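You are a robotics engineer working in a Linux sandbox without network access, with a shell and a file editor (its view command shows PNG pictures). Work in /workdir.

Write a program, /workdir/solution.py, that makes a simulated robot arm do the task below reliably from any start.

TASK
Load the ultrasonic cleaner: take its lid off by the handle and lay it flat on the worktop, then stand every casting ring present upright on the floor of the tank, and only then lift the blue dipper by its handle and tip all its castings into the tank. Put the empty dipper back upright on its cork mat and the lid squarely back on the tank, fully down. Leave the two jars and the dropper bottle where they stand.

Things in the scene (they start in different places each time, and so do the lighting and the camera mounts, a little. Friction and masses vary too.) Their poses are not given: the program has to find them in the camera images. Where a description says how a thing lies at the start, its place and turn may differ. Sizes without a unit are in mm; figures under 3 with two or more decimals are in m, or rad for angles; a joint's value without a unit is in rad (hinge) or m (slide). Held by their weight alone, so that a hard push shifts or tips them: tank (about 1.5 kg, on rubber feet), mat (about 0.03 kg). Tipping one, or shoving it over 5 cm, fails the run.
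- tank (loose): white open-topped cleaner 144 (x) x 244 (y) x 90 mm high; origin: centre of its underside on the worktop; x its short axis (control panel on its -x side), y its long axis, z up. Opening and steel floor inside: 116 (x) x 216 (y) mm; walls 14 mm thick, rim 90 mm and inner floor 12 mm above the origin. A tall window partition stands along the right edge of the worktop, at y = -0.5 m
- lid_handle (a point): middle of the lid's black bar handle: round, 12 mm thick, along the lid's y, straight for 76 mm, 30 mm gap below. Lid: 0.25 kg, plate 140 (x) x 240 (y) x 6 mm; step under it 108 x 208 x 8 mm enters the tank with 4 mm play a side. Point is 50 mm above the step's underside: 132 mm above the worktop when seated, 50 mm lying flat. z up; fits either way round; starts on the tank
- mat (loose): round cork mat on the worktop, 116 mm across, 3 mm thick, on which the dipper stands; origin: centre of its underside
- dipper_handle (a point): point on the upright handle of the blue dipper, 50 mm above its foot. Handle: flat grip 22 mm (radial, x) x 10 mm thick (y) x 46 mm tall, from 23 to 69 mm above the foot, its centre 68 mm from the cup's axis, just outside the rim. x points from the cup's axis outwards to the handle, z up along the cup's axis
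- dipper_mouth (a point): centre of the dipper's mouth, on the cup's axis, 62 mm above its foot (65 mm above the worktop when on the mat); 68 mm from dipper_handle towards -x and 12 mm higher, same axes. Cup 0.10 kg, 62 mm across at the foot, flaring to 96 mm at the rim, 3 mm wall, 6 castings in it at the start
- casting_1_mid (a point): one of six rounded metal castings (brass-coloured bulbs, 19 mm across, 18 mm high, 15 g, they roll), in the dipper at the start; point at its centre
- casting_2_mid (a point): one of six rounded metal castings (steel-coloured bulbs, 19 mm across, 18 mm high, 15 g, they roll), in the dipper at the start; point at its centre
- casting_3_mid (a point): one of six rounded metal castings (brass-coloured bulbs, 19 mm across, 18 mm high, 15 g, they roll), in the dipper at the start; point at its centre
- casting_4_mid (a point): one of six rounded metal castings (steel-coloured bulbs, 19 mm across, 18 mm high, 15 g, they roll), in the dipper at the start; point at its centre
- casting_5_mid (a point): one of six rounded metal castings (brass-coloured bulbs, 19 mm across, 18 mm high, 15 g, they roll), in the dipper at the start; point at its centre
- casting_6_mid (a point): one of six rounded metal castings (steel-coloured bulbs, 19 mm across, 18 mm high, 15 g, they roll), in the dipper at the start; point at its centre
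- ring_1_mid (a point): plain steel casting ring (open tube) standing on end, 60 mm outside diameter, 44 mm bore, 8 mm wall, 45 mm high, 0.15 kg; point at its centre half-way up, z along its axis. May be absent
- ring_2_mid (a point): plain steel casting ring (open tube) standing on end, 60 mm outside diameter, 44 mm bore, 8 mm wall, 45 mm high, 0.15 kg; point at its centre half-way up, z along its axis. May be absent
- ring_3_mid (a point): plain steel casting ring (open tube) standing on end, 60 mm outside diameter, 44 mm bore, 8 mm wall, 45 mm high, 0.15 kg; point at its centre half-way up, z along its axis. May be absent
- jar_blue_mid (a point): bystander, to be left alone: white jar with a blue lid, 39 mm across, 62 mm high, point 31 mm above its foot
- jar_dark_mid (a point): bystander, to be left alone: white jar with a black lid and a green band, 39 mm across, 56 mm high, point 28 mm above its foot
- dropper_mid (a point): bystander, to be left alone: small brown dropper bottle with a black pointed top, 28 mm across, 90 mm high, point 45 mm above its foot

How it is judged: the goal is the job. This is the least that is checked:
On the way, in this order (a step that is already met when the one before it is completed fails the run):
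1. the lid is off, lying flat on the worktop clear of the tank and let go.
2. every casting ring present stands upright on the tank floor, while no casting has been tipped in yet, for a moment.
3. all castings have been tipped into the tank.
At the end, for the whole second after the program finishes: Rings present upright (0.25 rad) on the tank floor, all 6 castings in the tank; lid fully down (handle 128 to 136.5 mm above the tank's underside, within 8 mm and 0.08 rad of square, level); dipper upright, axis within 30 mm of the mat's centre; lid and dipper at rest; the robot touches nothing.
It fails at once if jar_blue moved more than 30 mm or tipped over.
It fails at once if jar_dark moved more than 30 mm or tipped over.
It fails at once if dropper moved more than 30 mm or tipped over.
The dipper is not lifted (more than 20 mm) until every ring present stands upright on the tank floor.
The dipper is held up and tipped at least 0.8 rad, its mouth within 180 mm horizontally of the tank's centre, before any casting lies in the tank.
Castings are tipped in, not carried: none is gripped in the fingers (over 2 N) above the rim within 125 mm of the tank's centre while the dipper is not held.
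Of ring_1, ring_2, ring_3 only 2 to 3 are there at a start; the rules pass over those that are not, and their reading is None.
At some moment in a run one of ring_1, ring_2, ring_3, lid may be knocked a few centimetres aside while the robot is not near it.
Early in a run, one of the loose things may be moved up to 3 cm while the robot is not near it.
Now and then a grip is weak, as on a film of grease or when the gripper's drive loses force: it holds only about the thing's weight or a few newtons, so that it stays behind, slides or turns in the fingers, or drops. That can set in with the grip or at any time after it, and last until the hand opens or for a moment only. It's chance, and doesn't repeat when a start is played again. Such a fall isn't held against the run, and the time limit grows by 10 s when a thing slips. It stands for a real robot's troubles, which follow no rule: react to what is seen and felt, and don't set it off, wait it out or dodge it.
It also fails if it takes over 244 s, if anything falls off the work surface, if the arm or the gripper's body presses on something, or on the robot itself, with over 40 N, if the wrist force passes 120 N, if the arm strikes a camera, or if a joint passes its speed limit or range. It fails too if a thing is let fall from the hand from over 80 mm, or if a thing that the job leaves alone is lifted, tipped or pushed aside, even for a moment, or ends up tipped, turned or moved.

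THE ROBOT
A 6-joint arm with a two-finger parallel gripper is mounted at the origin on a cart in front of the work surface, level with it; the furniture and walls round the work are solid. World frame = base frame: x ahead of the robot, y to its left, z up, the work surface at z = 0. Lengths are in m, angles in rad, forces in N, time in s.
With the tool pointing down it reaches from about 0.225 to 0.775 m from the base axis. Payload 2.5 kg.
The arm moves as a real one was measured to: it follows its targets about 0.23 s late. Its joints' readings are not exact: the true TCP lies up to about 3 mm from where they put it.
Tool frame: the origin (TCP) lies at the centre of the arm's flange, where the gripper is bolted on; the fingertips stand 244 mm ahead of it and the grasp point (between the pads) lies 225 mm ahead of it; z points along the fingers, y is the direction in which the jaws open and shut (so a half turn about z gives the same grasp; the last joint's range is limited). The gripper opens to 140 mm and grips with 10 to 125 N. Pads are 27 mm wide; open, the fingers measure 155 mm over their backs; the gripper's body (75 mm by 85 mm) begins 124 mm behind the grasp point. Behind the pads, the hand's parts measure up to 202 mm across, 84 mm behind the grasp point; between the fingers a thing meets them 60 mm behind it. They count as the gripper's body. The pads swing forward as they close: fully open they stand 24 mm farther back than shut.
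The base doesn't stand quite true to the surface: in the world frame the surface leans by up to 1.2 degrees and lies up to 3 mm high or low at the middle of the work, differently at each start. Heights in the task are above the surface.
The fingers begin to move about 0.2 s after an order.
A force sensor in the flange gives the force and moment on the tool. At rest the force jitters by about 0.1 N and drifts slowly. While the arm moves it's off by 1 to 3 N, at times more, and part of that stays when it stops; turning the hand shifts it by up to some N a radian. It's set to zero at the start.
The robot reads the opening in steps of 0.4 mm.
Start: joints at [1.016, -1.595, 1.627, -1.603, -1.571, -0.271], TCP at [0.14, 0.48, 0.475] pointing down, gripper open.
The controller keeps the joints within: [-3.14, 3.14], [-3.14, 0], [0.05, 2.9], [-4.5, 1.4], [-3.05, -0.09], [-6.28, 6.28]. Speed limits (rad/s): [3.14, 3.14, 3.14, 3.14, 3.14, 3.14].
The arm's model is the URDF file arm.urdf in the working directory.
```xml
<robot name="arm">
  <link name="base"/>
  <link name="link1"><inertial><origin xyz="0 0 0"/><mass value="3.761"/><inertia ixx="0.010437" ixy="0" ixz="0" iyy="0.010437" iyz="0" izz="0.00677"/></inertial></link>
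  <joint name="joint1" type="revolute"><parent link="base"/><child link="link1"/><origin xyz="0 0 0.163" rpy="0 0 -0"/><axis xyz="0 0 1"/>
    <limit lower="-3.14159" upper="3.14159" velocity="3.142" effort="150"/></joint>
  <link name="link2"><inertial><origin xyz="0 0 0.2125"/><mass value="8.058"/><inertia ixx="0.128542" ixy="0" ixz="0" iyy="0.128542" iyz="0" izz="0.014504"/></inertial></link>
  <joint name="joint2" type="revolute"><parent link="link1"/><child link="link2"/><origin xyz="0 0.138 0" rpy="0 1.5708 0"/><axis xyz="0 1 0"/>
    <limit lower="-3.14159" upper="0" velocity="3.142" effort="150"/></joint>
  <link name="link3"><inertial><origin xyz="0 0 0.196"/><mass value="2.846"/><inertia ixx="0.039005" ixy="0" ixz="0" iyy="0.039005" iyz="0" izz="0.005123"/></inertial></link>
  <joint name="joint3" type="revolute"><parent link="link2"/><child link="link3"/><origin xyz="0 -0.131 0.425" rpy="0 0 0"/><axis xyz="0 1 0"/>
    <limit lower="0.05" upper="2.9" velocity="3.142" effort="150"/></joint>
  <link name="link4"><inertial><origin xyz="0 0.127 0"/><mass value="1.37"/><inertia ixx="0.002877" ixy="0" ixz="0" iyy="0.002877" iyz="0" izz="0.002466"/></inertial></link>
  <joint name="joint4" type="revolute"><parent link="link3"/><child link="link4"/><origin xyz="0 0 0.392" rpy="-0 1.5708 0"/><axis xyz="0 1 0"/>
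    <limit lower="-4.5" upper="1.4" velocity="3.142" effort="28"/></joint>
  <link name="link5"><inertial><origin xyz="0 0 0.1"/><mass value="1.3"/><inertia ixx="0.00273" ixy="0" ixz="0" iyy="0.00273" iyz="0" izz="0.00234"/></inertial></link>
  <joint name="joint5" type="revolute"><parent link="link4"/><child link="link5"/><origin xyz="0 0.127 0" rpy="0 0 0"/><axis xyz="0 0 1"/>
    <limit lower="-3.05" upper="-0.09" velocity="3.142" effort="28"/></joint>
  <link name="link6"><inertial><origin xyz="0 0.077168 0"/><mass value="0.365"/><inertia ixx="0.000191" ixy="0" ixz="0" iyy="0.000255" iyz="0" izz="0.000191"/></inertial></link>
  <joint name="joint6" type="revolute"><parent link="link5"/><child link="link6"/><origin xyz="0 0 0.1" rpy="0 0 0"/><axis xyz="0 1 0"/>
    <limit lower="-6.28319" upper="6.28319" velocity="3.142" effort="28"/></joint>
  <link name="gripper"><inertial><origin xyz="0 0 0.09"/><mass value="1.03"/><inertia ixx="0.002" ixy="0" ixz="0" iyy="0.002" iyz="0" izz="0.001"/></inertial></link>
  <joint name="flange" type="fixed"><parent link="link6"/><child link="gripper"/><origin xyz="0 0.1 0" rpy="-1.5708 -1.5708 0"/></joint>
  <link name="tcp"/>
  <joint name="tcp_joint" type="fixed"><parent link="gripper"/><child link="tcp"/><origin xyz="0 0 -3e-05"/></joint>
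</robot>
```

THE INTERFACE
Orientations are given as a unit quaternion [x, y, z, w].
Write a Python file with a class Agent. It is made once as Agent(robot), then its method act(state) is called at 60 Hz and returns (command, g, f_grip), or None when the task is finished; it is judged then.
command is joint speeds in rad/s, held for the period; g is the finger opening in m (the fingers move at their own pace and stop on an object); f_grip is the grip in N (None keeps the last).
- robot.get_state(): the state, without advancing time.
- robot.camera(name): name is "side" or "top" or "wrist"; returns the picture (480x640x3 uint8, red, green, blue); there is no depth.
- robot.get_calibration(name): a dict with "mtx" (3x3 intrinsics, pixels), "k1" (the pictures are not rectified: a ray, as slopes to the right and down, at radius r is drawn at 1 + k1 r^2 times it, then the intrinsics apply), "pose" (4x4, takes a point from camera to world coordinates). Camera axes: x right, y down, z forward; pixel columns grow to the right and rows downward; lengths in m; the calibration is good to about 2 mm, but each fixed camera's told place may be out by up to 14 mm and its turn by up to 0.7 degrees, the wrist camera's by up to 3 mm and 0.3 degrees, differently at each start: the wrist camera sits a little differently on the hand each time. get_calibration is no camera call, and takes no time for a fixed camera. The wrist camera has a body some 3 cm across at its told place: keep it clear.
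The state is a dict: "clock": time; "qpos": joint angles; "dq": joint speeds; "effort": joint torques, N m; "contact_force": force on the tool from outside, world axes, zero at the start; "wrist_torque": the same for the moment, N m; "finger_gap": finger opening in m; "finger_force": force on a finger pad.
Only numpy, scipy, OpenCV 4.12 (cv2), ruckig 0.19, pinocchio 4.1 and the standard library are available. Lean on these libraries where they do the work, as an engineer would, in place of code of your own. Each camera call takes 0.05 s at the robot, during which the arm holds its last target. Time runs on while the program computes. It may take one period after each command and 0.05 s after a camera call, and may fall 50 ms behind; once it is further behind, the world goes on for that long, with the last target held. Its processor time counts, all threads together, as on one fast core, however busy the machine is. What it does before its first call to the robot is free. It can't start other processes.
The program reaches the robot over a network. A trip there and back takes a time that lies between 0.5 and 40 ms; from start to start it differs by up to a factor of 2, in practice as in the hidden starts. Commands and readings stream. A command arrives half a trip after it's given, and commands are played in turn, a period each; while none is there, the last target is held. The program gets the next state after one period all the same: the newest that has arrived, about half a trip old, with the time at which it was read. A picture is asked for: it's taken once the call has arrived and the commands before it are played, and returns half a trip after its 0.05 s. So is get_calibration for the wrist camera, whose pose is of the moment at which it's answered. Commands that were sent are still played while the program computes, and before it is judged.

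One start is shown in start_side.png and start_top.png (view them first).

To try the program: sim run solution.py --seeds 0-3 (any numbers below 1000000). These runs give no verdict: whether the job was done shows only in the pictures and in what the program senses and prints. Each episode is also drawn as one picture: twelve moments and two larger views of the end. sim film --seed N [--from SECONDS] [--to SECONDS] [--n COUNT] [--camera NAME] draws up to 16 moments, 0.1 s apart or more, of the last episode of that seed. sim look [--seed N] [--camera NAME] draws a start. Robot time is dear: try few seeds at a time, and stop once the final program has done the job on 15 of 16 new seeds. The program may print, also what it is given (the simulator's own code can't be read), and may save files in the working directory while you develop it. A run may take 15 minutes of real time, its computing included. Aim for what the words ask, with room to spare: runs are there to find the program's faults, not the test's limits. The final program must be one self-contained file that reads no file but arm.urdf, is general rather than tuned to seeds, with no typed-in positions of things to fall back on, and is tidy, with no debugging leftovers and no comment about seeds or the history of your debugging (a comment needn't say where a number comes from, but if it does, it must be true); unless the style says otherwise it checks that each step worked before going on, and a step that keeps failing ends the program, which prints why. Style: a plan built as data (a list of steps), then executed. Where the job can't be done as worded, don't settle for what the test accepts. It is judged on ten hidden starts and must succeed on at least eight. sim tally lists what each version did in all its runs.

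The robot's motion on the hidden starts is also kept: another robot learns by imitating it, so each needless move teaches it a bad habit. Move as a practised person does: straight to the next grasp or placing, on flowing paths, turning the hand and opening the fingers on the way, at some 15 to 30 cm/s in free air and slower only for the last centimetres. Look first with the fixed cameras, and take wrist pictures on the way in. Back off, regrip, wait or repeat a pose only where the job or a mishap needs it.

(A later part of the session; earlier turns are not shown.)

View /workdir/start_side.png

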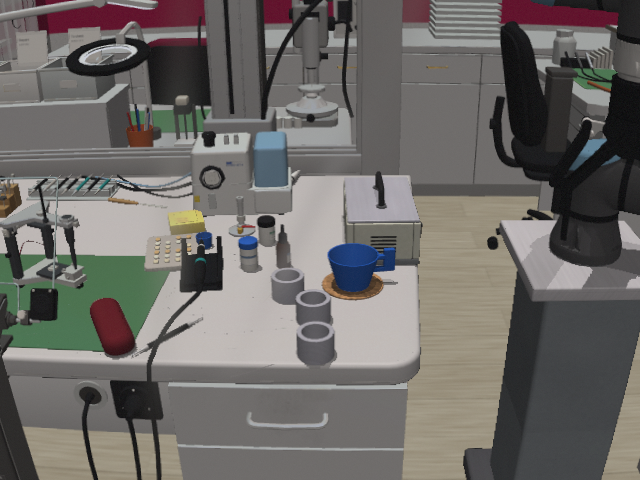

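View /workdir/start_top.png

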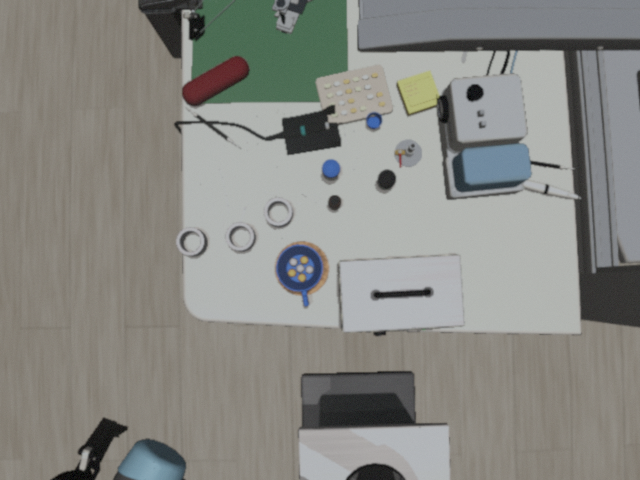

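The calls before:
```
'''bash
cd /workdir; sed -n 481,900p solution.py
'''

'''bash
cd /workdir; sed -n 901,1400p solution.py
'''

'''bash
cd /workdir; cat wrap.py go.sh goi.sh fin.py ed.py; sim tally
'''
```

```text
    def bottles(self):
        """The jars and the dropper, by their blue or black tops."""
        picture = self.grid.picture(self.view, 0.055)
        tops = is_blue(picture) | (picture.max(2) < 0.52 * self.grey)
        return [centre for centre, length, width, _ in self.shapes(tops) if width > 0.018 and length < 0.065]

    def rings(self):
        """Up to three rings: pairs of circles that are neither dark nor coloured."""
        directions = edge_directions(self.picture, 0.008)
        size = int(RING_RADIUS / self.grid.cell) + 2
        offsets = self.grid.cell * (np.indices((2 * size + 1,) * 2).transpose(1, 2, 0) - size)
        radius = np.linalg.norm(offsets, axis=2)
        angle = 2 * np.arctan2(offsets[..., 0], offsets[..., 1])

        def roundness(rim):
            weight = np.exp(-((radius - rim) / self.grid.cell) ** 2)
            return sum(cv2.filter2D(directions[..., i], -1, wave(angle) * weight / weight.sum())
                       for i, wave in enumerate((np.cos, np.sin)))

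        score = np.minimum(roundness(RING_BORE), roundness(RING_RADIUS))
        bright, dim = self.picture.max(2), self.picture.min(2)
        unlike_steel = ((dim < 0.7 * bright) | (bright < 0.4 * self.grey)).astype(np.float32)
        disc = radius < RING_RADIUS - 0.003
        score = (score - cv2.filter2D(unlike_steel, -1, disc / disc.sum())) * self.clear
        rings = []
        while len(rings) < 3 and score.max() > (0.52 if len(rings) == 2 else 0.4):
            centre = self.grid.place(np.unravel_index(score.argmax(), score.shape))
            score[np.linalg.norm(self.grid.xy - centre, axis=2) < 0.055] = 0
            rings.append(frame((*centre, 0.0)))
        return rings


# ======================================================================== the scene

class Scene:
    """Where things are believed to be.  Poses have their origin in the middle of the underside."""

    def __init__(self, overhead):
        self.lid = overhead.lid()
        self.tank = nudged(self.lid, [0, 0, -LID_SEAT, 0, 0, 0])
        self.dipper = overhead.dipper()
        self.mat = frame((*self.dipper[:2, 3], 0.0))
        self.rings = dict(enumerate(overhead.rings()))      # those still on the worktop
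        self.loaded = {}                                    # those in the tank
        self.bottles = [centre for centre in overhead.bottles()
                        if np.linalg.norm(centre - self.dipper[:2, 3]) > MAT_RADIUS
                        and all(np.linalg.norm(centre - ring[:2, 3]) > RING_RADIUS for ring in self.rings.values())]
        self.map_errors = []                                # wrist camera's places less the top camera's
        self.heights = []                                   # measured points of the worktop
        self.grid = Grid(0.004)
        self.on_worktop = self.grid.depth_inside(WORKTOP)
        self.off_equipment = np.minimum(self.grid.depth_inside(CLEAR_AREA), self.grid.xy[..., 1] - PARTITION)
        if len(self.rings) < 2:
            raise Mishap("fewer than two rings are to be seen")

    def map_error(self):
        return np.median(self.map_errors, 0) if self.map_errors else np.zeros(2)

    def note_height(self, pose, above=0.0):
        self.heights.append(pose[:3, 3] - (0, 0, above))

    def worktop_height(self, xy):
        """Height of the plane through the measured points, which is drawn weakly towards level."""
        middle, points = self.tank[:2, 3], np.reshape(self.heights, (-1, 3))
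        rows = np.vstack([np.column_stack([np.ones(len(points)), points[:, :2] - middle]), np.diag([0.3, 0.12, 0.12])])
        plane = np.linalg.lstsq(rows, np.r_[points[:, 2], 0, 0, 0], rcond=None)[0]
        return plane @ np.r_[1, xy - middle]

    def standing(self, xy, above=0.0, yaw=0.0):
        return frame((*xy, self.worktop_height(xy) + above), yaw)

    def move_tank(self, tank):
        self.loaded = {key: tank @ np.linalg.inv(self.tank) @ ring for key, ring in self.loaded.items()}
        self.tank = tank

    def tank_shift(self, tank):
        ends = [(0, -0.1, 0), (0, 0.1, 0)]
        return np.linalg.norm((apply(tank, ends) - apply(self.tank, ends))[:, :2], axis=1).max()

    def could_hold_ring(self, xy, inside_tank):
        if inside_tank:
            return rectangle_distance(xy, self.tank, TANK_INNER) < -0.018
        return (rectangle_distance(xy, self.tank, TANK_HALF) > 0.018
                and cv2.pointPolygonTest(np.float32(CLEAR_AREA), tuple(xy), True) > 0.0)

    def floor_under(self, xy):
        return self.tank[2, 3] + TANK_FLOOR if self.in_tank(xy) else self.worktop_height(xy)

    def lid_is_laid_aside(self):
        gap = rectangle_distance(apply(self.lid, outline(LID_HALF, 0.0, 20, 0, 0.0)[:, :3])[:, :2], self.tank, TANK_HALF)
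        return lean(self.lid) < 0.07 and self.lid[2, 3] < self.worktop_height(self.lid[:2, 3]) + 0.015 and gap.min() > 0.002

    def lid_is_seated(self):
        error = np.linalg.inv(self.tank) @ self.lid
        return (error[2, 3] < LID_SEAT + 0.005 and lean(error) < 0.045 and np.abs(error[:2, 3]).max() < 0.007
                and abs(nearest_turn(heading(error), 0, np.pi)) < 0.05)

    def in_tank(self, xy):
        return rectangle_distance(xy, self.tank, TANK_INNER) < 0

    def clearance(self, points, above=0.0, ignore=()):
        """Horizontal distance from the points to the nearest thing that is taller than `above`.

        `ignore` may hold "lid", "dipper", ring keys, and "inside" to count the tank's inside as free.
        """
        discs = [(centre + self.map_error(), BOTTLE_RADIUS, TALLEST) for centre in self.bottles]
        discs += [(ring[:2, 3], RING_RADIUS, RING_HEIGHT) for key, ring in self.rings.items() if key not in ignore]
        discs += [(ring[:2, 3], RING_RADIUS, RING_HEIGHT + TANK_FLOOR) for ring in self.loaded.values()]
        if "dipper" not in ignore:
            discs += [(self.dipper[:2, 3], MAT_RADIUS, 0.072), (apply(self.dipper, DIPPER_GRASP)[:2], 0.012, 0.072)]
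        distances = [np.linalg.norm(points - centre, axis=-1) - radius for centre, radius, top in discs if top > above]
        walls = rectangle_distance(points, self.tank, np.add(TANK_HALF, (0.004, 0)))
        distances.append(np.maximum(walls, -rectangle_distance(points, self.tank, TANK_INNER))
                         if "inside" in ignore else walls)
        if "lid" not in ignore and above < LID_BAR:
            distances.append(rectangle_distance(points, self.lid, (0.012, 0.065) if above > LID_TOP else LID_HALF))
        return np.min(distances, 0)

    def lid_spot(self):
        """A free place for the lid, well on the worktop and near the tank; yields between headings."""
        grid, best = self.grid, (-np.inf, None, None)
        free = np.minimum(self.clearance(grid.xy, ignore=["lid"]), self.off_equipment)
        cost = 0.03 * np.linalg.norm(grid.xy - self.tank[:2, 3], axis=2) + (np.linalg.norm(grid.xy, axis=2) > REACH)
        for turn in np.radians(np.arange(-110, 70, 10)):
            yaw = heading(self.tank) + turn
            room = grid.least_under(free, LID_HALF, yaw)
            support = grid.least_under(self.on_worktop, LID_STEP, yaw)
            score = (np.minimum(room, 0.04) + 7 * np.minimum(room, 0.012) + 0.5 * np.minimum(support, 0.018)
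                     + np.minimum(support, 0.0)
                     - cost - 0.002 * abs(turn) - 1.0 * ((self.on_worktop < 0.035) | (room < 0.002)))
            index = np.unravel_index(score.argmax(), score.shape)
            best = max(best, (score[index], grid.place(index), yaw), key=lambda item: item[0])
            yield
        if best[0] < -0.5:
            raise Mishap("there is no room for the lid on the worktop")
        return self.standing(best[1], yaw=best[2])

    def lid_passes_equipment(self, lid, goal, turn):
        """Whether the lid, carried straight to the goal while it turns, comes near built-in equipment."""
        swept = np.vstack([apply(nudged(lid, [*(s * (goal - lid[:2, 3])), 0, 0, 0, s * turn]), LID.hull)
                           for s in np.linspace(0.1, 0.9, 9)])
        area = np.float32(CLEAR_AREA)
        return any(cv2.pointPolygonTest(area, (x, y), True) < 0.005 for x, y, _ in swept if y > PARTITION + 0.02)

    def dipper_is_on_mat(self):
        return lean(self.dipper) < 0.15 and np.linalg.norm(self.dipper[:2, 3] - self.mat[:2, 3]) < 0.02

    def dipper_return_yaw(self):
        """The heading nearest that of the pour at which handle and hand have room beside the mat."""
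        yaws = np.radians(np.arange(-70, 71, 10))
        behind = self.mat[:2, 3] - np.array([0.07, 0.10])[:, None, None] * direction(yaws)
        room = self.clearance(behind, 0.02, ["dipper"]).min(0)
        return yaws[np.argmax(np.minimum(room, 0.06) - 0.01 * np.abs(yaws - POUR_HEADING))]

    def ring_grasp_yaw(self, key, preferred):
        """The heading nearest the preferred one at which the hand has room round the ring."""
        turns = np.radians(np.arange(-90, 91, 10))
        ahead, aside = direction(preferred + turns)[:, None], direction(preferred + turns + np.pi / 2)[:, None]
        room = []
        pads, links = (0.043, 0.052) if self.in_tank(self.rings[key][:2, 3]) else (0.051, 0.070)
        for half, above in (((0.014, pads), 0.02), ((0.018, links), 0.07)):
            points = np.vstack([rectangle(half), [(0, half[1]), (0, -half[1])]])
            points = self.rings[key][:2, 3] + points[:, :1] * ahead + points[:, 1:] * aside
            room.append(self.clearance(points, above, [key, "inside"]).min(1))
        return preferred + turns[np.argmax(np.minimum(np.min(room, 0), 0.022) - 0.003 * np.abs(turns))]

    def ring_spot(self, key, pitch):
        """A free spot on the worktop for a ring, and a heading at which the hand, at that pitch, has room."""
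        spots, yaws = self.grid.xy[::4, ::4].reshape(-1, 1, 2), np.radians(np.arange(-90, 181, 15))
        back = -np.sin(pitch) * direction(yaws)
        room = np.min([self.clearance(spots + distance * back, 0.02, [key]) - half_width
                       for distance, half_width in ((0.0, 0.055), (0.07, 0.07), (0.15, 0.065))], 0)
        wrist = spots + 0.325 * back
        inside = np.minimum(self.on_worktop - 0.02, self.off_equipment - 0.02)[::4, ::4].reshape(-1, 1) > 0.06
        feasible = inside & (np.abs(np.linalg.norm(wrist, axis=2) - 0.53) < 0.15) & (wrist[..., 1] > -0.25)
        score = (np.minimum(room, 0.03) + feasible - 0.003 * np.abs(yaws - EASY_YAW)
                 - 0.02 * np.linalg.norm(spots - self.tank[:2, 3], axis=2))
        spot, yaw = np.unravel_index(score.argmax(), score.shape)
        return spots[spot, 0], yaws[yaw]

    def ring_slot(self, loaded):
        """The pose for the next ring among the loaded ones, or None.  The tank is filled from its +y end."""
        spots = np.array(list(product(np.linspace(-0.008, 0.008, 5), np.linspace(-0.075, 0.075, 76))))
        gap = TANK_INNER[1] - RING_RADIUS - np.abs(spots[:, 1])
        for ring in loaded:
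            centre = apply(np.linalg.inv(self.tank), ring[:3, 3])[:2]
            gap = np.minimum(gap, np.linalg.norm(spots - centre, axis=1) - 2 * RING_RADIUS)
        best = np.argmax(np.minimum(gap, 0.008) + 0.02 * spots[:, 1] - 0.3 * np.abs(spots[:, 0]))
        return self.tank @ frame((*spots[best], TANK_FLOOR)) if gap[best] > 0.0025 else None

    def has_room(self, loaded, count):
        """Whether `count` more rings fit among the loaded ones."""
        if count == 0:
            return True
        slot = self.ring_slot(loaded)
        return slot is not None and self.has_room([*loaded, slot], count - 1)

    def ring_may_stay(self, key):
        """Whether a dropped ring stands in the tank and leaves room for the rings still to come."""
        ring = self.rings[key]
        return (lean(ring) < 0.15 and self.in_tank(ring[:2, 3])
                and self.has_room([*self.loaded.values(), ring], len(self.rings) - 1))

    def ring_in_the_way(self):
        """The key of the loaded ring that must be moved to make room for the rest."""
        return max(self.loaded, key=lambda key: self.has_room(
            [ring for other, ring in self.loaded.items() if other != key], len(self.rings) + 1))


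# ======================================================================== motion

class Glide:
    """Some coordinates of the hand pose, led to a goal that may change on the way."""

    def __init__(self, position, acceleration, jerk):
        count = len(position)
        self.planner = ruckig.Ruckig(count, DT)
        self.now, self.next = ruckig.InputParameter(count), ruckig.OutputParameter(count)
        self.now.max_acceleration, self.now.max_jerk = acceleration, jerk
        self.now.max_velocity = [AIR_SPEED] * count
        self.now.synchronization = ruckig.Synchronization.Phase
        self.restart(position)

    @property
    def position(self):
        return np.array(self.now.current_position)

    def restart(self, position):
        """Be at rest at the position."""
        self.now.current_position = self.now.target_position = list(position)
        self.now.current_velocity = self.now.current_acceleration = self.now.target_velocity = [0.0] * len(position)
        self.time_left = 0.0

    def aim(self, goal, speeds, end_speed=0.0):
        self.now.control_interface = ruckig.ControlInterface.Position
        self.now.target_position, self.now.max_velocity = list(goal), list(speeds)
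        self.now.target_velocity = [end_speed] * len(goal)
        self.time_left = np.inf

    def brake(self):
        self.now.control_interface = ruckig.ControlInterface.Velocity
        self.now.target_velocity = [0.0] * len(self.position)
        self.time_left = np.inf

    def advance(self):
        if self.time_left > 0:
            self.planner.update(self.now, self.next)
            self.next.pass_to_input(self.now)
            self.time_left = max(self.next.trajectory.duration - self.next.time, 0.0)


class Arm:
    """Turns hand paths into joint speeds.  Height is led apart from the rest, so that moves blend."""

    def __init__(self):
        self.model = pin.buildModelFromUrdf(
            "arm.urdf" if os.path.exists("arm.urdf") else os.path.join(os.path.dirname(__file__), "arm.urdf"))
        self.data, self.tool = self.model.createData(), self.model.getFrameId("tcp")

    def start(self, joints):
        self.joints, self.target, self.pivot = np.array(joints), np.array(joints), GRASP_POINT
        flange = self.flange(joints)
        x, y, z = apply(flange, self.pivot)
        self.swing = Glide([x, y, np.arctan2(flange[1, 0], flange[0, 0]), 0.0], [0.8, 0.8, 3.5, 2.0], [6, 6, 25, 14])
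        self.lift = Glide([z], [1.0], [8.0])

    def flange(self, joints):
        pin.framesForwardKinematics(self.model, self.data, np.asarray(joints))
        return self.data.oMf[self.tool].homogeneous

    @property
    def hand(self):
        return np.insert(self.swing.position, 2, self.lift.position)

    def set_pivot(self, pivot):
        """Lead another point of the tool frame from now on.  The hand must be at rest."""
        x, y, z = apply(flange_pose(self.hand, self.pivot), pivot)
        self.swing.restart([x, y, *self.hand[3:]])
        self.lift.restart([z])
        self.pivot = pivot

    def swing_to(self, xy, yaw, pitch=0.0):
        way = np.abs(xy - self.hand[:2]) + 1e-9
        speed = AIR_SPEED * way.max() / np.linalg.norm(way)
        self.swing.aim([*xy, yaw, pitch], [speed, speed, YAW_SPEED, TILT_SPEED])

    def lift_to(self, z, speed=LIFT_SPEED, end_speed=0.0):
        self.lift.aim([z], [speed], end_speed)

    def joint_speeds(self):
        self.swing.advance()
        self.lift.advance()
        goal, joints = pin.SE3(flange_pose(self.hand, self.pivot)), self.joints
        for _ in range(3):
            error = pin.log6(pin.SE3(self.flange(joints)).actInv(goal)).vector
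            jacobian = pin.computeFrameJacobian(self.model, self.data, joints, self.tool)
            joints = joints + np.linalg.solve(jacobian.T @ jacobian + 1e-5 * np.eye(6), jacobian.T @ error)
        joints = np.clip(joints, self.model.lowerPositionLimit + 0.03, self.model.upperPositionLimit - 0.03)
        speeds = (joints + SERVO_LEAD * (joints - self.joints) / DT - self.target) / DT
        speeds /= max(1.0, np.abs(speeds).max() / MAX_JOINT_SPEED)
        self.joints, self.target = joints, self.target + speeds * DT
        return speeds


# ======================================================================== the job

class Agent:
    """Steps and their parts are generators, which yield once per control period."""

    def __init__(self, robot):
        self.robot, self.arm = robot, Arm()
        self.state = robot.get_state()
        self.arm.start(self.state["qpos"])
        self.opening, self.force = self.state["finger_gap"], LID.force
        self.scene = self.lens = self.mount = None
        self.held = None                    # the Thing in the fingers
        self.grasped = self.in_hand = None  # its pose in the tool frame, when it was taken and now
        self.last_seen = None               # where the step's thing was last known to be
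        self.failures = 0                   # of the current step
        self.weak_periods = 0               # for how long the grip has felt weak
        self.rearranged = 0                 # how often a loaded ring had to be moved
        self.resting_force = np.array(self.state["contact_force"])
        self.job = self.execute()

    def act(self, state):
        self.state = state
        try:
            next(self.job)
        except StopIteration:
            return None
        return self.arm.joint_speeds(), self.opening, self.force

    # ---- the plan

    def make_plan(self):
        scene = self.scene
        rings = sorted(scene.rings, key=lambda key: np.linalg.norm(scene.rings[key][:2, 3] - scene.tank[:2, 3]))
        return [Step("lay the lid on the worktop", self.open_tank, ()),
                *(Step(f"stand ring {n} in the tank", self.load_ring, (key,)) for n, key in enumerate(rings, 1)),
                Step("tip the castings in", self.tip_castings, ()),
                Step("stand the dipper on its mat", self.return_dipper, ()),
                Step("put the lid on the tank", self.close_tank, ())]

    def execute(self):
        """Work through the plan.  A step may return further steps, which are done next."""
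        plan = [Step("survey the worktop", self.survey, ())]
        while plan:
            step = plan.pop(0)
            for self.failures in range(ATTEMPTS):
                try:
                    plan[:0] = (yield from step.action(*step.args)) or []
                    break
                except Mishap as mishap:
                    print(f"{self.state['clock']:.1f} s, {step.title}: {mishap}")
                    yield from self.halt()
            else:
                print(f"Stopped: could not {step.title} in {ATTEMPTS} attempts.")
                return
        yield from self.come_to_rest()
        print("Done.")

    # ---- steps

    def survey(self):
        self.lens = self.robot.get_calibration("wrist")
        self.mount = self.calibrate_mount(np.linalg.inv(self.flange()) @ np.asarray(self.lens["pose"]))
        top = self.robot.get_calibration("top")
        self.scene = Scene(Overhead(View(self.robot.camera("top"), top, np.asarray(top["pose"]), 0.012)))
        yield
        return self.make_plan()

    def open_tank(self):
        if self.failures and not self.held:
            yield from self.hunt_lid()
            if self.scene.lid_is_laid_aside():
                return
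        if not self.held:
            yield from self.pick_lid()
        yield from self.lay_lid_aside()

    def load_ring(self, key):
        scene = self.scene
        if self.held:
            self.check_load(self.look())
        else:
            if self.failures:
                yield from self.hunt_ring(key)
                if scene.ring_may_stay(key):
                    scene.loaded[key] = scene.rings.pop(key)
                    return None
            yield from self.pick_ring(key)
        if abs(self.level_pitch()) > 0.3:
            yield from self.stand_ring_aside(key)
            yield from self.pick_ring(key)
        if scene.has_room(scene.loaded.values(), len(scene.rings)):
            yield from self.place_ring(key)
            return None
        self.rearranged += 1
        if self.rearranged > ATTEMPTS:
            raise Mishap("there is no room for it in the tank")
        yield from self.stand_ring_aside(key)
        stray = scene.ring_in_the_way()
        scene.rings[stray] = scene.loaded.pop(stray)
        return [Step("move a ring that is in the way", self.load_ring, (stray,)),
                Step("stand the waiting ring in the tank", self.load_ring, (key,))]

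    def tip_castings(self):
        if self.held:
            self.check_load(self.look())
            self.arm.set_pivot(apply(self.in_hand, CUP_MIDDLE))
            if self.failures > 1 or self.grip_is_weak() or self.dipper_is_over_mat():
                yield from self.place_slipped_dipper()
        elif self.failures:
            yield from self.hunt_dipper()
        if not self.held:
            yield from self.pick_dipper()
        yield from self.pour()

    def return_dipper(self):
        if self.held and self.failures:
```

```text
            yield from self.place_slipped_dipper()
        else:
            if not self.held:
                yield from self.hunt_dipper()
                if self.scene.dipper_is_on_mat():
                    return
                yield from self.pick_dipper()
            yield from self.place_dipper()
        if not self.scene.dipper_is_on_mat():
            raise Mishap("the dipper does not stand on the middle of its mat")

    def close_tank(self):
        scene = self.scene
        if self.failures:
            if not self.held:
                yield from self.hunt_lid()
                if scene.lid_is_seated():
                    return
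                if lean(scene.lid) > 0.07 or scene.lid[2, 3] > LID_SEAT / 2:
                    yield from self.pick_lid()
            if self.held:
                yield from self.lay_lid_aside()
                yield from self.refind_tank()
        yield from self.pick_lid()
        yield from self.place_lid(nudged(scene.tank, [0, 0, LID_SEAT, 0, 0, 0]), 0.005, 0.009)
        if not scene.lid_is_seated():
            raise Mishap("the lid is not fully down")

    # ---- the lid

    def pick_lid(self):
        scene, arm, first = self.scene, self.arm, not self.scene.heights

        def grasp():
            return apply(scene.lid, (0, 0, LID_BAR)), nearest_turn(heading(scene.lid) + np.pi / 2, EASY_YAW, np.pi)

        bar, yaw = grasp()
        self.last_seen = bar[:2]
        yield from self.set_out(bar[:2], yaw, max(bar[2] + 0.06, self.travel_height(), arm.hand[2] * first), LID)
        if first:
            yield from self.glance_at_things()
        yield from self.until(lambda: arm.swing.time_left < 0.4)
        arm.lift_to(max(bar[2] + 0.055, self.travel_height() - 0.015))
        yield from self.until(lambda: arm.swing.time_left < 0.1)
        spread = [.01, .01, .006, .015, .015, .1]
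        lid = self.sight(LID, self.look().locate(lid_model, turned(scene.lid, np.linspace(-0.36, 0.36, 9)), 0.06, spread))
        if first:
            scene.map_errors.append(lid[:2, 3] - scene.lid[:2, 3])
        scene.lid = lid
        bar, yaw = grasp()
        arm.swing_to(bar[:2], yaw)
        yield from self.until(lambda: arm.swing.time_left < 0.3)
        arm.lift_to(bar[2])
        yield from self.until(lambda: arm.swing.time_left == 0 and arm.lift.time_left < 0.35)
        scene.lid = self.sight(LID, self.look().locate(lid_model, [lid], 0.007, spread))
        if first:
            scene.tank = nudged(scene.lid, [0, 0, -LID_SEAT, 0, 0, 0])
            scene.note_height(scene.tank)
        bar, yaw = grasp()
        arm.swing_to(bar[:2], yaw)
        arm.lift_to(bar[2])
        yield from self.take(LID, scene.lid)
        arm.lift_to(self.carry_height(TALLEST))

    def lay_lid_aside(self):
        spot = yield from self.scene.lid_spot()
        yield from self.place_lid(spot, 0.004, 0.018)
        if not self.scene.lid_is_laid_aside():
            raise Mishap("the lid does not lie flat and clear of the tank")
        self.scene.note_height(self.scene.lid)

    def place_lid(self, goal, margin, overshoot):
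        scene, arm = self.scene, self.arm

        def over_goal():
            askew = heading(flange_pose([0, 0, 0, 0, self.level_pitch()], arm.pivot) @ self.in_hand)
            return self.hand_over(goal[:2, 3], nearest_turn(heading(goal) - askew, EASY_YAW, np.pi))

        xy, yaw, pitch = over_goal()
        high = scene.lid_passes_equipment(self.carried(), goal[:2, 3], yaw - arm.hand[3])
        yield from self.set_out(xy, yaw, self.carry_height(EQUIPMENT_HEIGHT if high else TALLEST), pitch=pitch,
                                early=0.015)
        yield from self.until(lambda: arm.swing.time_left < 0.4)
        self.check_load(self.look())
        arm.swing_to(*over_goal())
        yield from self.until(lambda: arm.swing.time_left < 0.12)
        yield from self.set_down(goal[2, 3], margin, overshoot)
        scene.lid = self.carried()
        yield from self.let_go(LID.opening, max(goal[2, 3] + LID_BAR + 0.07, self.travel_height()), 0.05)
        scene.lid = self.sight(LID, self.look().locate(lid_model, [scene.lid], 0.01, [.005, .005, .006, .04, .04, .03]))

    def hunt_lid(self):
        """Find the lid after a mishap: flat on the worktop or the tank, or leaning between the two."""
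        scene = self.scene
        view = yield from self.look_down_on(self.last_seen)
        lies = [(0.0, 0, 0), (TANK_RIM, 0, 0), (0.075, 0.1, 0), (0.075, -0.1, 0),
                (0.045, 0.4, 0), (0.045, -0.4, 0), (0.045, 0, 0.7), (0.045, 0, -0.7)]
        spread, sightings = [.015, .015, .015, .15, .15, .1], []
        for z, about_x, about_y in lies:
            guess = nudged(scene.standing(self.last_seen, z), [0, 0, 0, about_x, about_y, 0])
            found = view.locate(lid_model, turned(guess, np.radians(np.arange(-90, 90, 9))), 0.09, spread)
            sightings.append(view.locate(lid_model, [found.pose], 0.01, spread))
        scene.lid = self.sight(LID, best_of(sightings))

    def glance_at_things(self):
        """Look at the rings and the dipper in passing; this also shows the top camera's error."""
        scene = self.scene
        middle = np.mean([pose[:2, 3] for pose in (scene.dipper, *scene.rings.values())], 0)
        yield from self.until(lambda: self.arm.hand[1] < middle[1] - 0.1 or self.arm.swing.time_left < 0.65)
        view, unseen = self.look(), []
        for pose, model, above in [(scene.dipper, dipper_model, MAT_HEIGHT),
                                   *((ring, ring_model, 0.0) for ring in scene.rings.values())]:
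            found = view.locate(model, [pose], 0.039, [.01, .01, .004, .002, .002, .1])
            if found.support > 0.55:
                scene.map_errors.append(found.pose[:2, 3] - pose[:2, 3])
                pose[:] = found.pose
                scene.note_height(pose, above)
            else:
                unseen.append(pose)
            yield from self.pause(2 * DT)
        for pose in unseen:
            pose[:2, 3] += scene.map_error()

    # ---- the rings

    def pick_ring(self, key):
        scene, arm = self.scene, self.arm
        ring = scene.rings[key]
        lying = lean(ring) > np.pi / 4

        def grasp(preferred):
            middle = apply(scene.rings[key], (0, 0, RING_HEIGHT / 2))[:2]
            if lying:
                return middle, nearest_turn(np.arctan2(*scene.rings[key][1::-1, 2]), EASY_YAW, np.pi)
            return middle, scene.ring_grasp_yaw(key, preferred)

        xy, yaw = grasp(heading(scene.tank) + np.pi / 2)
        self.last_seen = xy
        yield from self.set_out(xy, yaw, self.travel_height(), RING)
        yield from self.until(lambda: arm.swing.time_left < (0.05 if self.failures or scene.in_tank(xy) else 0.4))
        view, guess = self.without_other_rings(self.look(), key), ring if lying else frame((*xy, scene.floor_under(xy)))
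        ring = self.sight(RING, view.locate(ring_model, [guess], 0.06, [.01, .01, .002, .002, .002, .1]), 0.48)
        scene.rings[key] = ring
        if lying or np.linalg.norm(ring[:2, 3] - xy) > 0.008:
            xy, yaw = grasp(yaw)
        else:
            xy = ring[:2, 3]
        if scene.in_tank(xy):
            self.opening = RING_RELEASE_GAP
        arm.swing_to(xy, yaw)
        yield from self.until(lambda: arm.swing.time_left < 0.25)
        arm.lift_to(scene.floor_under(xy) + (LYING_GRASP_HEIGHT if lying else RING_GRASP_HEIGHT))
        yield from self.take(RING, ring)

    def place_ring(self, key):
        scene, arm = self.scene, self.arm

        def over_slot():
            return self.hand_over(scene.ring_slot(scene.loaded.values())[:2, 3], heading(scene.tank) + np.pi / 2)

        xy, yaw, pitch = over_slot()
        yield from self.set_out(xy, yaw, self.carry_height(TANK_RIM), pitch=pitch, ignore=[key])
        yield from self.until(lambda: arm.swing.time_left < 0.1)
        view = self.look_past_load()
        if abs(self.level_pitch()) > 0.3:
            raise Mishap("the ring has turned in the fingers")
        if len(scene.loaded) < 2:       # from over the last slot too little of the tank shows
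            tank = self.find_tank(view)
            if tank.support < 0.45 or scene.tank_shift(tank.pose) > 0.005:
                view = yield from self.refind_tank()
        self.refind_loaded(view)
        if not scene.has_room(scene.loaded.values(), len(scene.rings)):
            raise Mishap("a ring in the tank has been knocked into the way")
        arm.swing_to(*over_slot())
        yield from self.until(lambda: arm.swing.time_left < 0.25)
        floor = scene.tank[2, 3] + TANK_FLOOR
        yield from self.set_down(floor, 0.004, 0.006)
        placed = frame((*self.carried()[:2, 3], floor))
        yield from self.let_go(RING_RELEASE_GAP, self.travel_height(), 0.02)
        view = self.without_other_rings(self.look(), key)
        ring = self.sight(RING, view.locate(ring_model, [placed], 0.014, [.01, .01, .004, .02, .02, .001]))
        if lean(ring) > 0.15 or abs(ring[2, 3] - floor) > 0.008:
            raise Mishap("the ring does not stand on the tank's floor")
        del scene.rings[key]
        scene.loaded[key] = ring

    def stand_ring_aside(self, key):
        """Stand the held ring on the worktop, leaning the hand if the ring is askew in the fingers."""
        arm = self.arm
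        spot, yaw = self.scene.ring_spot(key, self.level_pitch())
        yield from self.set_out(spot, yaw, self.carry_height(TALLEST) + 0.01)
        yield from self.until(lambda: arm.swing.time_left < 0.4)
        arm.swing_to(*self.hand_over(spot, yaw))
        yield from self.until(lambda: arm.swing.time_left < 0.1)
        yield from self.set_down(self.scene.worktop_height(spot), 0.006, 0.008)
        yield from self.let_go(RING.opening, self.travel_height(), 0.02)
        yield from self.hunt_ring(key)

    def refind_loaded(self, view):
        """Update the places of the rings in the tank, in case one has been knocked."""
        scene, spread = self.scene, [.01, .01, .001, .002, .002, .001]
        for key, ring in scene.loaded.items():
            found = view.fit(ring_model, ring, spread)
            if found.support < 0.6:
                others = [other[:2, 3] for k, other in scene.loaded.items() if k != key]
                fits = [view.fit(ring_model, pose, spread) for pose in view.search(ring_model, [ring], 0.056, 5)]
                found = max([found, *(fit for fit in fits if scene.in_tank(fit.pose[:2, 3]) and all(
                    np.linalg.norm(fit.pose[:2, 3] - other) > 0.02 for other in others))], key=lambda fit: fit.support)
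            if found.support > 0.45:
                scene.loaded[key] = found.pose

    def hunt_ring(self, key):
        """Find a ring after a mishap, standing or lying, on the worktop or in the tank."""
        scene = self.scene
        view = self.without_other_rings((yield from self.look_down_on(self.last_seen)), key)
        on_side = nudged(frame((-RING_HEIGHT / 2, 0, RING_RADIUS)), [0, 0, 0, 0, np.pi / 2, 0])
        lying = [frame((0, 0, 0), yaw) @ on_side for yaw in np.radians(np.arange(0, 180, 12))]
        spread = [.01, .01, .003, .002, .002, .1]
        for lies, reach, least in (([np.eye(4)], 0.16, 0.55), (lying, 0.12, 0.6), ([np.eye(4)], 0.16, 0.45)):
            ranked = []
            for z in (0.0, TANK_FLOOR):
                guesses = [scene.standing(self.last_seen, z) @ lie for lie in lies]
                for guess in view.search(ring_model, guesses, reach, 8):
                    found = view.fit(ring_model, guess, spread)
                    middle = apply(found.pose, (0, 0, RING_HEIGHT / 2))[:2]
                    if found.support > least and scene.could_hold_ring(middle, z > 0):
                        ranked.append((found.support - np.linalg.norm(middle - self.last_seen), found.pose))
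            if ranked:
                scene.rings[key] = max(ranked, key=lambda item: item[0])[1]
                return
        raise Mishap("the ring is not to be seen")

    def without_other_rings(self, view, key):
        for other, ring in {**self.scene.rings, **self.scene.loaded}.items():
            if other != key:
                view.hide(apply(ring, loops((RING_BORE, RING_HEIGHT))))
        return view

    # ---- the tank

    def find_tank(self, view):
        tank, spread = self.scene.tank, [.005, .005, .0005, .001, .001, .03]
        stayed = view.fit(tank_model, tank, spread, (3, 2.5))
        moved = view.locate(tank_model, turned(tank, np.linspace(-0.12, 0.12, 5)), 0.039, spread, keep=4)
        return moved if moved.support > stayed.support + 0.03 else stayed

    def refind_tank(self):
        """Measure the tank from over its middle, where both its ends show."""
        scene, arm = self.scene, self.arm
        yield from self.set_out(scene.tank[:2, 3], heading(scene.tank) + np.pi / 2, max(arm.hand[2], 0.16))
        yield from self.come_to_rest()
        view = self.look_past_load() if self.held else self.look()
        tank = self.find_tank(view)
        if tank.support < 0.45:
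            raise Mishap("the tank is not where it was expected")
        if scene.tank_shift(tank.pose) > 0.0025:
            scene.move_tank(tank.pose)
        return view

    # ---- the dipper

    def pick_dipper(self):
        scene, arm = self.scene, self.arm
        guess = scene.standing(scene.dipper[:2, 3], MAT_HEIGHT, heading(scene.dipper))
        self.last_seen = guess[:2, 3]

        def head_for(dipper):
            handle = apply(dipper, DIPPER_GRASP)
            arm.swing_to(handle[:2], heading(dipper), DIPPER_LEAN)
            return handle[2]

        yield from self.set_out(apply(guess, DIPPER_GRASP)[:2], heading(guess), self.travel_height(), DIPPER, DIPPER_LEAN)
        yield from self.until(lambda: arm.swing.time_left < 0.35)
        view, spread = self.look(), [.01, .01, .004, .005, .005, .1]
        dipper = self.sight(DIPPER, view.locate(dipper_model, turned(guess, np.linspace(-0.3, 0.3, 9)), 0.045, spread))
        height = head_for(dipper)
        yield from self.pause(2 * DT)
        if not self.failures:
            view.hide(apply(dipper, DIPPER.hull))
            scene.mat = frame(dipper[:3, 3] - (0, 0, MAT_HEIGHT))
            mat = view.locate(mat_model, [scene.mat], 0.035, [.01, .01, .001, .001, .001, .001])
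            scene.mat = mat.pose if mat.support > 0.5 else scene.mat
        yield from self.until(lambda: arm.swing.time_left < 0.15)
        arm.lift_to(height)
        yield from self.until(lambda: arm.lift.time_left < 0.42)
        scene.dipper = self.sight(DIPPER, self.look().locate(dipper_model, turned(dipper, (-0.06, 0, 0.06)), 0.004, spread))
        arm.lift_to(head_for(scene.dipper))
        yield from self.take(DIPPER, scene.dipper)
        arm.set_pivot(apply(self.in_hand, CUP_MIDDLE))
        off_mat = arm.hand[2] + 0.022
        arm.lift_to(scene.tank[2, 3] + CUP_CARRY_HEIGHT, 0.09)
        yield from self.until(lambda: arm.hand[2] > off_mat)
        self.check_dipper()

    def pour(self):
        scene, arm, upright = self.scene, self.arm, self.level_pitch()
        over_tank = apply(scene.tank, (0, -0.035, 0))[:2] - 0.04 * direction(POUR_HEADING)
        yield from self.set_out(over_tank, POUR_HEADING, scene.tank[2, 3] + CUP_CARRY_HEIGHT,
                                pitch=upright - 0.6, ignore=["dipper"])
        yield from self.until(lambda: arm.swing.time_left < 0.4)
        self.check_dipper()
        for tilt in POUR_TILTS:
            arm.swing_to(over_tank, POUR_HEADING, upright - tilt)
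            yield from self.until(lambda: arm.swing.time_left == 0)
            yield from self.pause(0.25)
            if self.cup_is_empty(self.check_dipper()):
                return
        raise Mishap("castings are left in the dipper")

    def check_dipper(self):
        """Make sure that the cup's middle is still where the hand leads it."""
        view = self.look()
        self.check_load(view)
        if np.linalg.norm(apply(self.in_hand, CUP_MIDDLE) - self.arm.pivot) > 0.011:
            raise Mishap("the dipper has slid or turned in the fingers")
        return view

    def dipper_is_over_mat(self):
        return np.linalg.norm(apply(self.carried(), CUP_MIDDLE)[:2] - self.scene.mat[:2, 3]) < 0.05

    def cup_is_empty(self, view):
        """Whether all that shows through the dipper's mouth is blue."""
        mouth = np.zeros_like(view.usable)
        rim = view.project(apply(self.carried(view.flange), loops((CUP_RADIUS - 0.007, CUP_HEIGHT))))
        cv2.fillConvexPoly(mouth, np.rint(rim).astype(np.int32), 1)
        colours = view.image[(mouth & view.usable) > 0].astype(int)
        return (colours[:, 0] > 0.8 * colours[:, 2] + 4).sum() < 100

    def place_dipper(self):
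        scene, arm = self.scene, self.arm
        mat, yaw = scene.mat[:2, 3], scene.dipper_return_yaw()
        yield from self.set_out(mat, yaw, scene.tank[2, 3] + CUP_CARRY_HEIGHT, pitch=self.level_pitch())
        yield from self.until(lambda: arm.swing.time_left < 0.5)
        self.check_dipper()
        arm.swing_to(*self.hand_over(mat, yaw))
        yield from self.until(lambda: arm.swing.time_left < 0.3)
        yield from self.stand_dipper(yaw)

    def place_slipped_dipper(self):
        """Take back a dipper that may swing in the fingers: high enough for it to hang, and level it by sight."""
        scene, arm = self.scene, self.arm
        arm.set_pivot(GRASP_POINT)
        self.check_load(self.look())
        mat, yaw = scene.mat[:2, 3], arm.hand[3]
        if not self.dipper_is_over_mat():
            yaw = scene.dipper_return_yaw()
            xy, _, pitch = self.hand_over(mat, yaw)
            yield from self.set_out(xy, yaw, scene.tank[2, 3] + TALLEST + CUP_HANG + 0.015, pitch=pitch)
        for _ in range(3):
            yield from self.come_to_rest()
            self.check_load(self.look())
            xy, _, pitch = self.hand_over(mat, yaw)
            arm.swing_to(xy, yaw, pitch)
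            if abs(pitch - arm.hand[4]) < 0.1:
                break
        yield from self.come_to_rest()
        yield from self.stand_dipper(yaw)

    def stand_dipper(self, yaw):
        scene, level = self.scene, self.scene.mat[2, 3] + MAT_HEIGHT
        yield from self.set_down(level, 0.004, 0.006)
        placed = frame((*self.carried()[:2, 3], level), yaw)
        yield from self.let_go(DIPPER.opening, self.travel_height(), 0.035)
        scene.dipper = self.sight(DIPPER, self.look().locate(dipper_model, [placed], 0.025, [.01, .01, .004, .05, .05, .1]))

    def hunt_dipper(self):
        view = yield from self.look_down_on(self.last_seen)
        guesses = turned(self.scene.standing(self.last_seen, MAT_HEIGHT), np.radians(np.arange(-180, 180, 30)))
        spread = [.01, .01, .004, .01, .01, .1]
        found = view.locate(dipper_model, guesses, 0.12, spread)
        found = view.locate(dipper_model, turned(found.pose, np.radians(np.arange(-180, 180, 3))), 0.004, spread, keep=6)
        self.scene.dipper = self.sight(DIPPER, found, 0.6)

    # ---- seeing

    def flange(self):
        return self.arm.flange(self.state["qpos"])

    def calibrate_mount(self, told):
        """The wrist camera's pose on the flange, corrected by where it sees the fingers."""
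        view = View(self.robot.camera("wrist"), self.lens, np.eye(4), 0.15)
        fingers = finger_edges(self.state["finger_gap"])
        fingers = np.hstack([apply(np.linalg.inv(told), fingers[:, :3]), fingers[:, 3:6] @ told[:3, :3], fingers[:, 6:]])
        fits = [view.fit(lambda eye: fingers, frame((x, y, 0)), [0.002] * 3 + [0.003] * 3)
                for x, y in product((-0.002, 0.002), repeat=2)]
        best = best_of(fits)
        return told @ np.linalg.inv(best.pose) if best.support > 0.5 else told

    def look(self):
        """A wrist picture, placed by the joint readings before and after it."""
        before, image = self.state, self.robot.camera("wrist")
        after = self.state = self.robot.get_state()
        share = np.clip(1 - CAMERA_TIME / max(after["clock"] - before["clock"], DT), 0, 1)
        flange = self.arm.flange((1 - share) * np.asarray(before["qpos"]) + share * np.asarray(after["qpos"]))
        view = View(image, self.lens, flange @ self.mount, flange=flange)
        for hull in hand_hulls(after["finger_gap"]):
            view.hide(apply(flange, hull))
        return view

    def look_past_load(self):
        view = self.look()
        self.check_load(view)
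        view.hide(apply(self.carried(view.flange), self.held.hull))
        return view

    def look_down_on(self, xy):
        """Take the empty hand up to where the camera has a wide view round the place."""
        yaw = np.clip(self.arm.hand[3], 0.0, np.pi / 2)
        place = xy - 0.05 * direction(yaw)
        place = np.maximum(place, (0.3, PARTITION + 0.1)) * min(1.0, 0.7 / np.linalg.norm(place))
        yield from self.set_out(place, yaw, 0.23, LID, early=0.07)
        yield from self.come_to_rest()
        return self.look()

    @staticmethod
    def sight(thing, sighting, least=0.4):
        if sighting.support < least:
            raise Mishap(f"the {thing.name} is not where it was expected")
        return sighting.pose

    def carried(self, flange=None):
        """The pose of the thing in the hand."""
        return (self.flange() if flange is None else flange) @ self.in_hand

    def check_load(self, view):
        """Measure how the thing lies in the hand; it may have slid out along the pads or turned between them."""
        model, spread = self.held.model, [.004, .004, .004, .06, .06, .03]
        found = view.fit(model, self.carried(view.flange), spread)
        if found.support < 0.6:
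            to_pads = frame(-GRASP_POINT) @ self.grasped
            slips = [view.flange @ nudged(frame(GRASP_POINT), [0, 0, slide, 0, turn, 0]) @ to_pads
                     for slide, turn in product((0.0, 0.008, 0.016), np.linspace(-1.8, 1.8, 37))]
            if self.held is DIPPER:
                found = view.match_blue(DIPPER_SHAPE, slips)
                found = best_of([found, view.fit(model, found.pose, spread)])
            else:
                slipped = view.locate(model, slips, 0.007, spread, keep=5)
                found = slipped if slipped.support > found.support + 0.05 else found
        self.in_hand = np.linalg.inv(view.flange) @ self.sight(self.held, found, 0.35)

    # ---- moving

    def until(self, done, bump=BUMP_FORCE):
        """Go on until done() holds, watching for a lost load and for bumps."""
        while not done():
            yield
            if self.held:
                self.watch_load()
            force = np.asarray(self.state["contact_force"])
            if np.linalg.norm(force - self.resting_force) > bump:
                raise Mishap("the hand bumped into something")
            self.resting_force += 0.05 * (force - self.resting_force)

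    def grip_is_weak(self):
        return self.state["finger_force"] < 0.5 * self.held.force

    def load_is_lost(self):
        return self.state["finger_gap"] < self.held.width - 0.008

    def watch_load(self):
        """Notice a lost load.  The dipper is also looked at during and after a spell of weak grip."""
        if self.load_is_lost():
            name, self.held, self.opening = self.held.name, None, min(self.held.opening, RING_RELEASE_GAP)
            raise Mishap(f"the {name} slipped from the fingers")
        self.last_seen = self.carried()[:2, 3]
        was_weak = self.weak_periods
        self.weak_periods = (was_weak + 1) % 12 if self.grip_is_weak() else 0
        if self.held is DIPPER and was_weak and not self.weak_periods and not self.failures:
            self.check_dipper()

    def pause(self, seconds, bump=BUMP_FORCE):
        end = self.state["clock"] + seconds
        yield from self.until(lambda: self.state["clock"] >= end - 1e-3, bump)

    def come_to_rest(self):
        while self.arm.swing.time_left > 0 or self.arm.lift.time_left > 0:
            yield
        for _ in range(round(SETTLE_TIME / DT)):
            yield

    def halt(self):
        self.arm.swing.brake()
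        self.arm.lift.brake()
        yield from self.come_to_rest()
        self.resting_force = np.array(self.state["contact_force"])
        if not self.held or self.load_is_lost():
            self.held = None
            self.arm.set_pivot(GRASP_POINT)

    def travel_height(self):
        """The height at which the empty hand passes over everything."""
        return self.scene.tank[2, 3] + TALLEST + 0.048

    def load_depth(self, pitch):
        """How far the held thing's lowest point is below the hand, at a pitch of the hand."""
        return -apply(flange_pose([0, 0, 0, 0, pitch], self.arm.pivot) @ self.in_hand, self.held.hull)[:, 2].min()

    def carry_height(self, obstacles):
        return self.scene.tank[2, 3] + obstacles + 0.024 + self.load_depth(self.arm.hand[4])
```

```text

# ---- development wrapper
import pickle, hashlib
np.set_printoptions(precision=4,suppress=True,linewidth=200)
_Base=Agent;_fit=View.fit;_loc=View.locate;_cur=[None,0]
def _note(view,model,f):
    A=_cur[0]
    if hasattr(view,'idx'):
        A.fits.append((view.idx,model.__name__,f.pose.copy(),f.support,view.usable))
        A.ev.append(f"{A.state['clock']:.2f} pic{view.idx} {model.__name__} {f.pose[:3,3]} yaw {heading(f.pose):.3f} lean {lean(f.pose):.3f} s {f.support:.2f}")
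def fit(s,model,*a,**k):
    f=_fit(s,model,*a,**k)
    if not _cur[1]:_note(s,model,f)
    return f
def loc(s,model,*a,**k):
    _cur[1]=1;f=_loc(s,model,*a,**k);_cur[1]=0;_note(s,model,f);return f
View.fit=fit;View.locate=loc
INJ={};INWARD={}
#INJ
class Agent(_Base):
    def __init__(s,r):
        s.log=[];s.pics=[];s.fits=[];s.ev=[];_cur[0]=s
        s.tag=hashlib.md5(np.asarray(r.get_calibration('top')['pose']).tobytes()).hexdigest()[:6]
        super().__init__(r)
    def look(s):
        v=super().look();v.idx=len(s.pics);s.pics.append((s.state['clock'],v.image,v.pose,s.state['finger_gap']));return v
    def set_down(s,level,*a,**k):
        r=yield from super().set_down(level,*a,**k)
        s.ev.append(f"{s.state['clock']:.2f} TOUCH err {1e3*(apply(s.carried(),s.held.hull)[:,2].min()-level):.1f} mm at {s.carried()[:3,3]}");return r
    def take(s,*a,**k):
        yield from super().take(*a,**k);s.ntake+=1;s.t_take=s.state['clock'];s.ev.append(f"{s.state['clock']:.2f} TAKE gap {s.state['finger_gap']:.4f} f {s.state['finger_force']:.1f} inhand {s.in_hand[:3,3]}")
    poured=False;ntake=0;t_take=0;until_t=0;mode=None
    def pour(s):
        yield from super().pour();s.poured=True
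    def inject(s,r):
        t=s.state['clock']
        for j in list(INJ.get(s.tag,[])):
            n,delay,dur,g,f=j
            if s.held and s.ntake==n and t>s.t_take+delay:
                INJ[s.tag].remove(j);s.until_t=t+dur;s.mode=(g,f);print(f'{t:.1f} inject',j,s.carried()[:3,3])
        if t<s.until_t and s.held: return r[0],s.mode[0],s.mode[1]
        s.until_t=0
        return r
    def place_ring(s,key):
        if s.tag in INWARD and len(s.scene.loaded)==INWARD[s.tag][0]:
            d=np.array([*INWARD.pop(s.tag)[1:],0]);sc=s.scene;f=sc.ring_slot;good=f(sc.loaded.values());sc.ring_slot=lambda l:good@frame(d)
            yield from super().place_ring(key);del sc.ring_slot;sc.loaded[key]=good
        else: yield from super().place_ring(key)
    def act(s,st):
        try: r=super().act(st)
        except Exception:
            import traceback;print(traceback.format_exc());r=None
        if r is not None: r=s.inject(r)
        if r is not None and s.scene and not hasattr(s,'tankpic') and s.poured and s.held is DIPPER and s.dipper_is_over_mat() and s.arm.hand[2]<.07: s.tankpic=s.robot.camera('top')
        s.log.append((st,s.arm.hand,s.opening,s.held is not None,s.arm.pivot))
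        if r is None:
            print('tag',s.tag)
            pickle.dump(dict(log=s.log,pics=s.pics,fits=s.fits,ev=s.ev,lens=s.lens,mount=s.mount,**({'tanktop':s.tankpic} if hasattr(s,'tankpic') else {}),top=(s.robot.camera('top'),s.robot.get_calibration('top')),side=s.robot.camera('side')),open(f'data/r_{s.tag}.pkl','wb'))
        return r
cat solution.py wrap.py > dev.py; sim run dev.py --seeds $1 | tee last.log
grep -E "^seed [0-9]+:|tag " last.log | awk '/^seed/{gsub(":","",$2);s=$2} /tag /{print "mv data/r_"$2".pkl data/run"s".pkl"}' | sh
cat solution.py wrap.py | sed "s/^#INJ/$2/" > dev.py; sim run dev.py --seeds $1 | tee last.log
grep -E "^seed [0-9]+:|tag " last.log | awk '/^seed/{gsub(":","",$2);s=$2} /tag /{print "mv data/r_"$2".pkl data/run"s".pkl"}' | sh
import pickle,sys,numpy as np,cv2
o=[]
for s in sys.argv[1:]:
    d=pickle.load(open(f'data/run{s}.pkl','rb'))
    a=d['top'][0][120:360,160:610,::-1].copy();cv2.putText(a,s,(5,25),0,.9,(0,0,255),2)
    b=cv2.resize(d['tankpic'][...,::-1],(320,240),interpolation=cv2.INTER_AREA) if 'tankpic' in d else cv2.resize(d['pics'][-4][1][...,::-1],(320,240),interpolation=cv2.INTER_AREA)
    c=cv2.resize(d['side'][130:400,170:450,::-1],(230,240))
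    o.append(np.hstack([a,b,c]))
    t=np.array([l[0]['clock'] for l in d['log']]);g=np.diff(t);print(s,'gaps>0.1',[(round(t[i],1),round(g[i],2)) for i in np.where(g>.1)[0]] )
if len(o)%2:o.append(o[0]*0)
cv2.imwrite('m.png',np.vstack([np.hstack(o[i:i+2]) for i in range(0,len(o),2)]))
s=open('solution.py').read()
def rep(a,b):
    global s
    assert s.count(a)==1,(s.count(a),a)
    s=s.replace(a,b)
def between(a,b,new):
    global s
    i=s.index(a);j=s.index(b,i);s=s[:i]+new+s[j:]
def save(): open('solution.py','w').write(s)
version 1, probe.py: 48 runs, on seeds 0-47; peak wrist force 0 N, highest fall 0 mm, largest shift of a thing to be left alone 0 mm
version 2, probe2.py: 3 runs, on seeds 1,8,20; peak wrist force 1 N, highest fall 0 mm, largest shift of a thing to be left alone 0 mm
version 3, dev.py: 1 runs, on seeds 8; peak wrist force 40 N, highest fall 0 mm, largest shift of a thing to be left alone 0 mm
version 4, dev.py: 1 runs, on seeds 8; peak wrist force 18 N, highest fall 2 mm, largest shift of a thing to be left alone 0 mm
version 5, dev.py: 1 runs, on seeds 8; peak wrist force 56 N, highest fall 1 mm, largest shift of a thing to be left alone 0 mm
version 6, dev.py: 1 runs, on seeds 8; peak wrist force 18 N, highest fall 88 mm, largest shift of a thing to be left alone 0 mm
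version 7, dev.py: 6 runs, on seeds 0-5; peak wrist force 37 N, highest fall 90 mm, largest shift of a thing to be left alone 0 mm
version 8, dev.py: 4 runs, on seeds 2,5-7; peak wrist force 19 N, highest fall 77 mm, largest shift of a thing to be left alone 0 mm
version 9, dev.py: 6 runs, on seeds 9-14; peak wrist force 18 N, highest fall 85 mm, largest shift of a thing to be left alone 0 mm
version 10, dev.py: 1 runs, on seeds 9; peak wrist force 16 N, highest fall 71 mm, largest shift of a thing to be left alone 0 mm
version 11, dev.py: 1 runs, on seeds 13; peak wrist force 15 N, highest fall 89 mm, largest shift of a thing to be left alone 0 mm
version 12, dev.py: 1 runs, on seeds 13; peak wrist force 15 N, highest fall 64 mm, largest shift of a thing to be left alone 0 mm
The program as it stands hasn't run.
```

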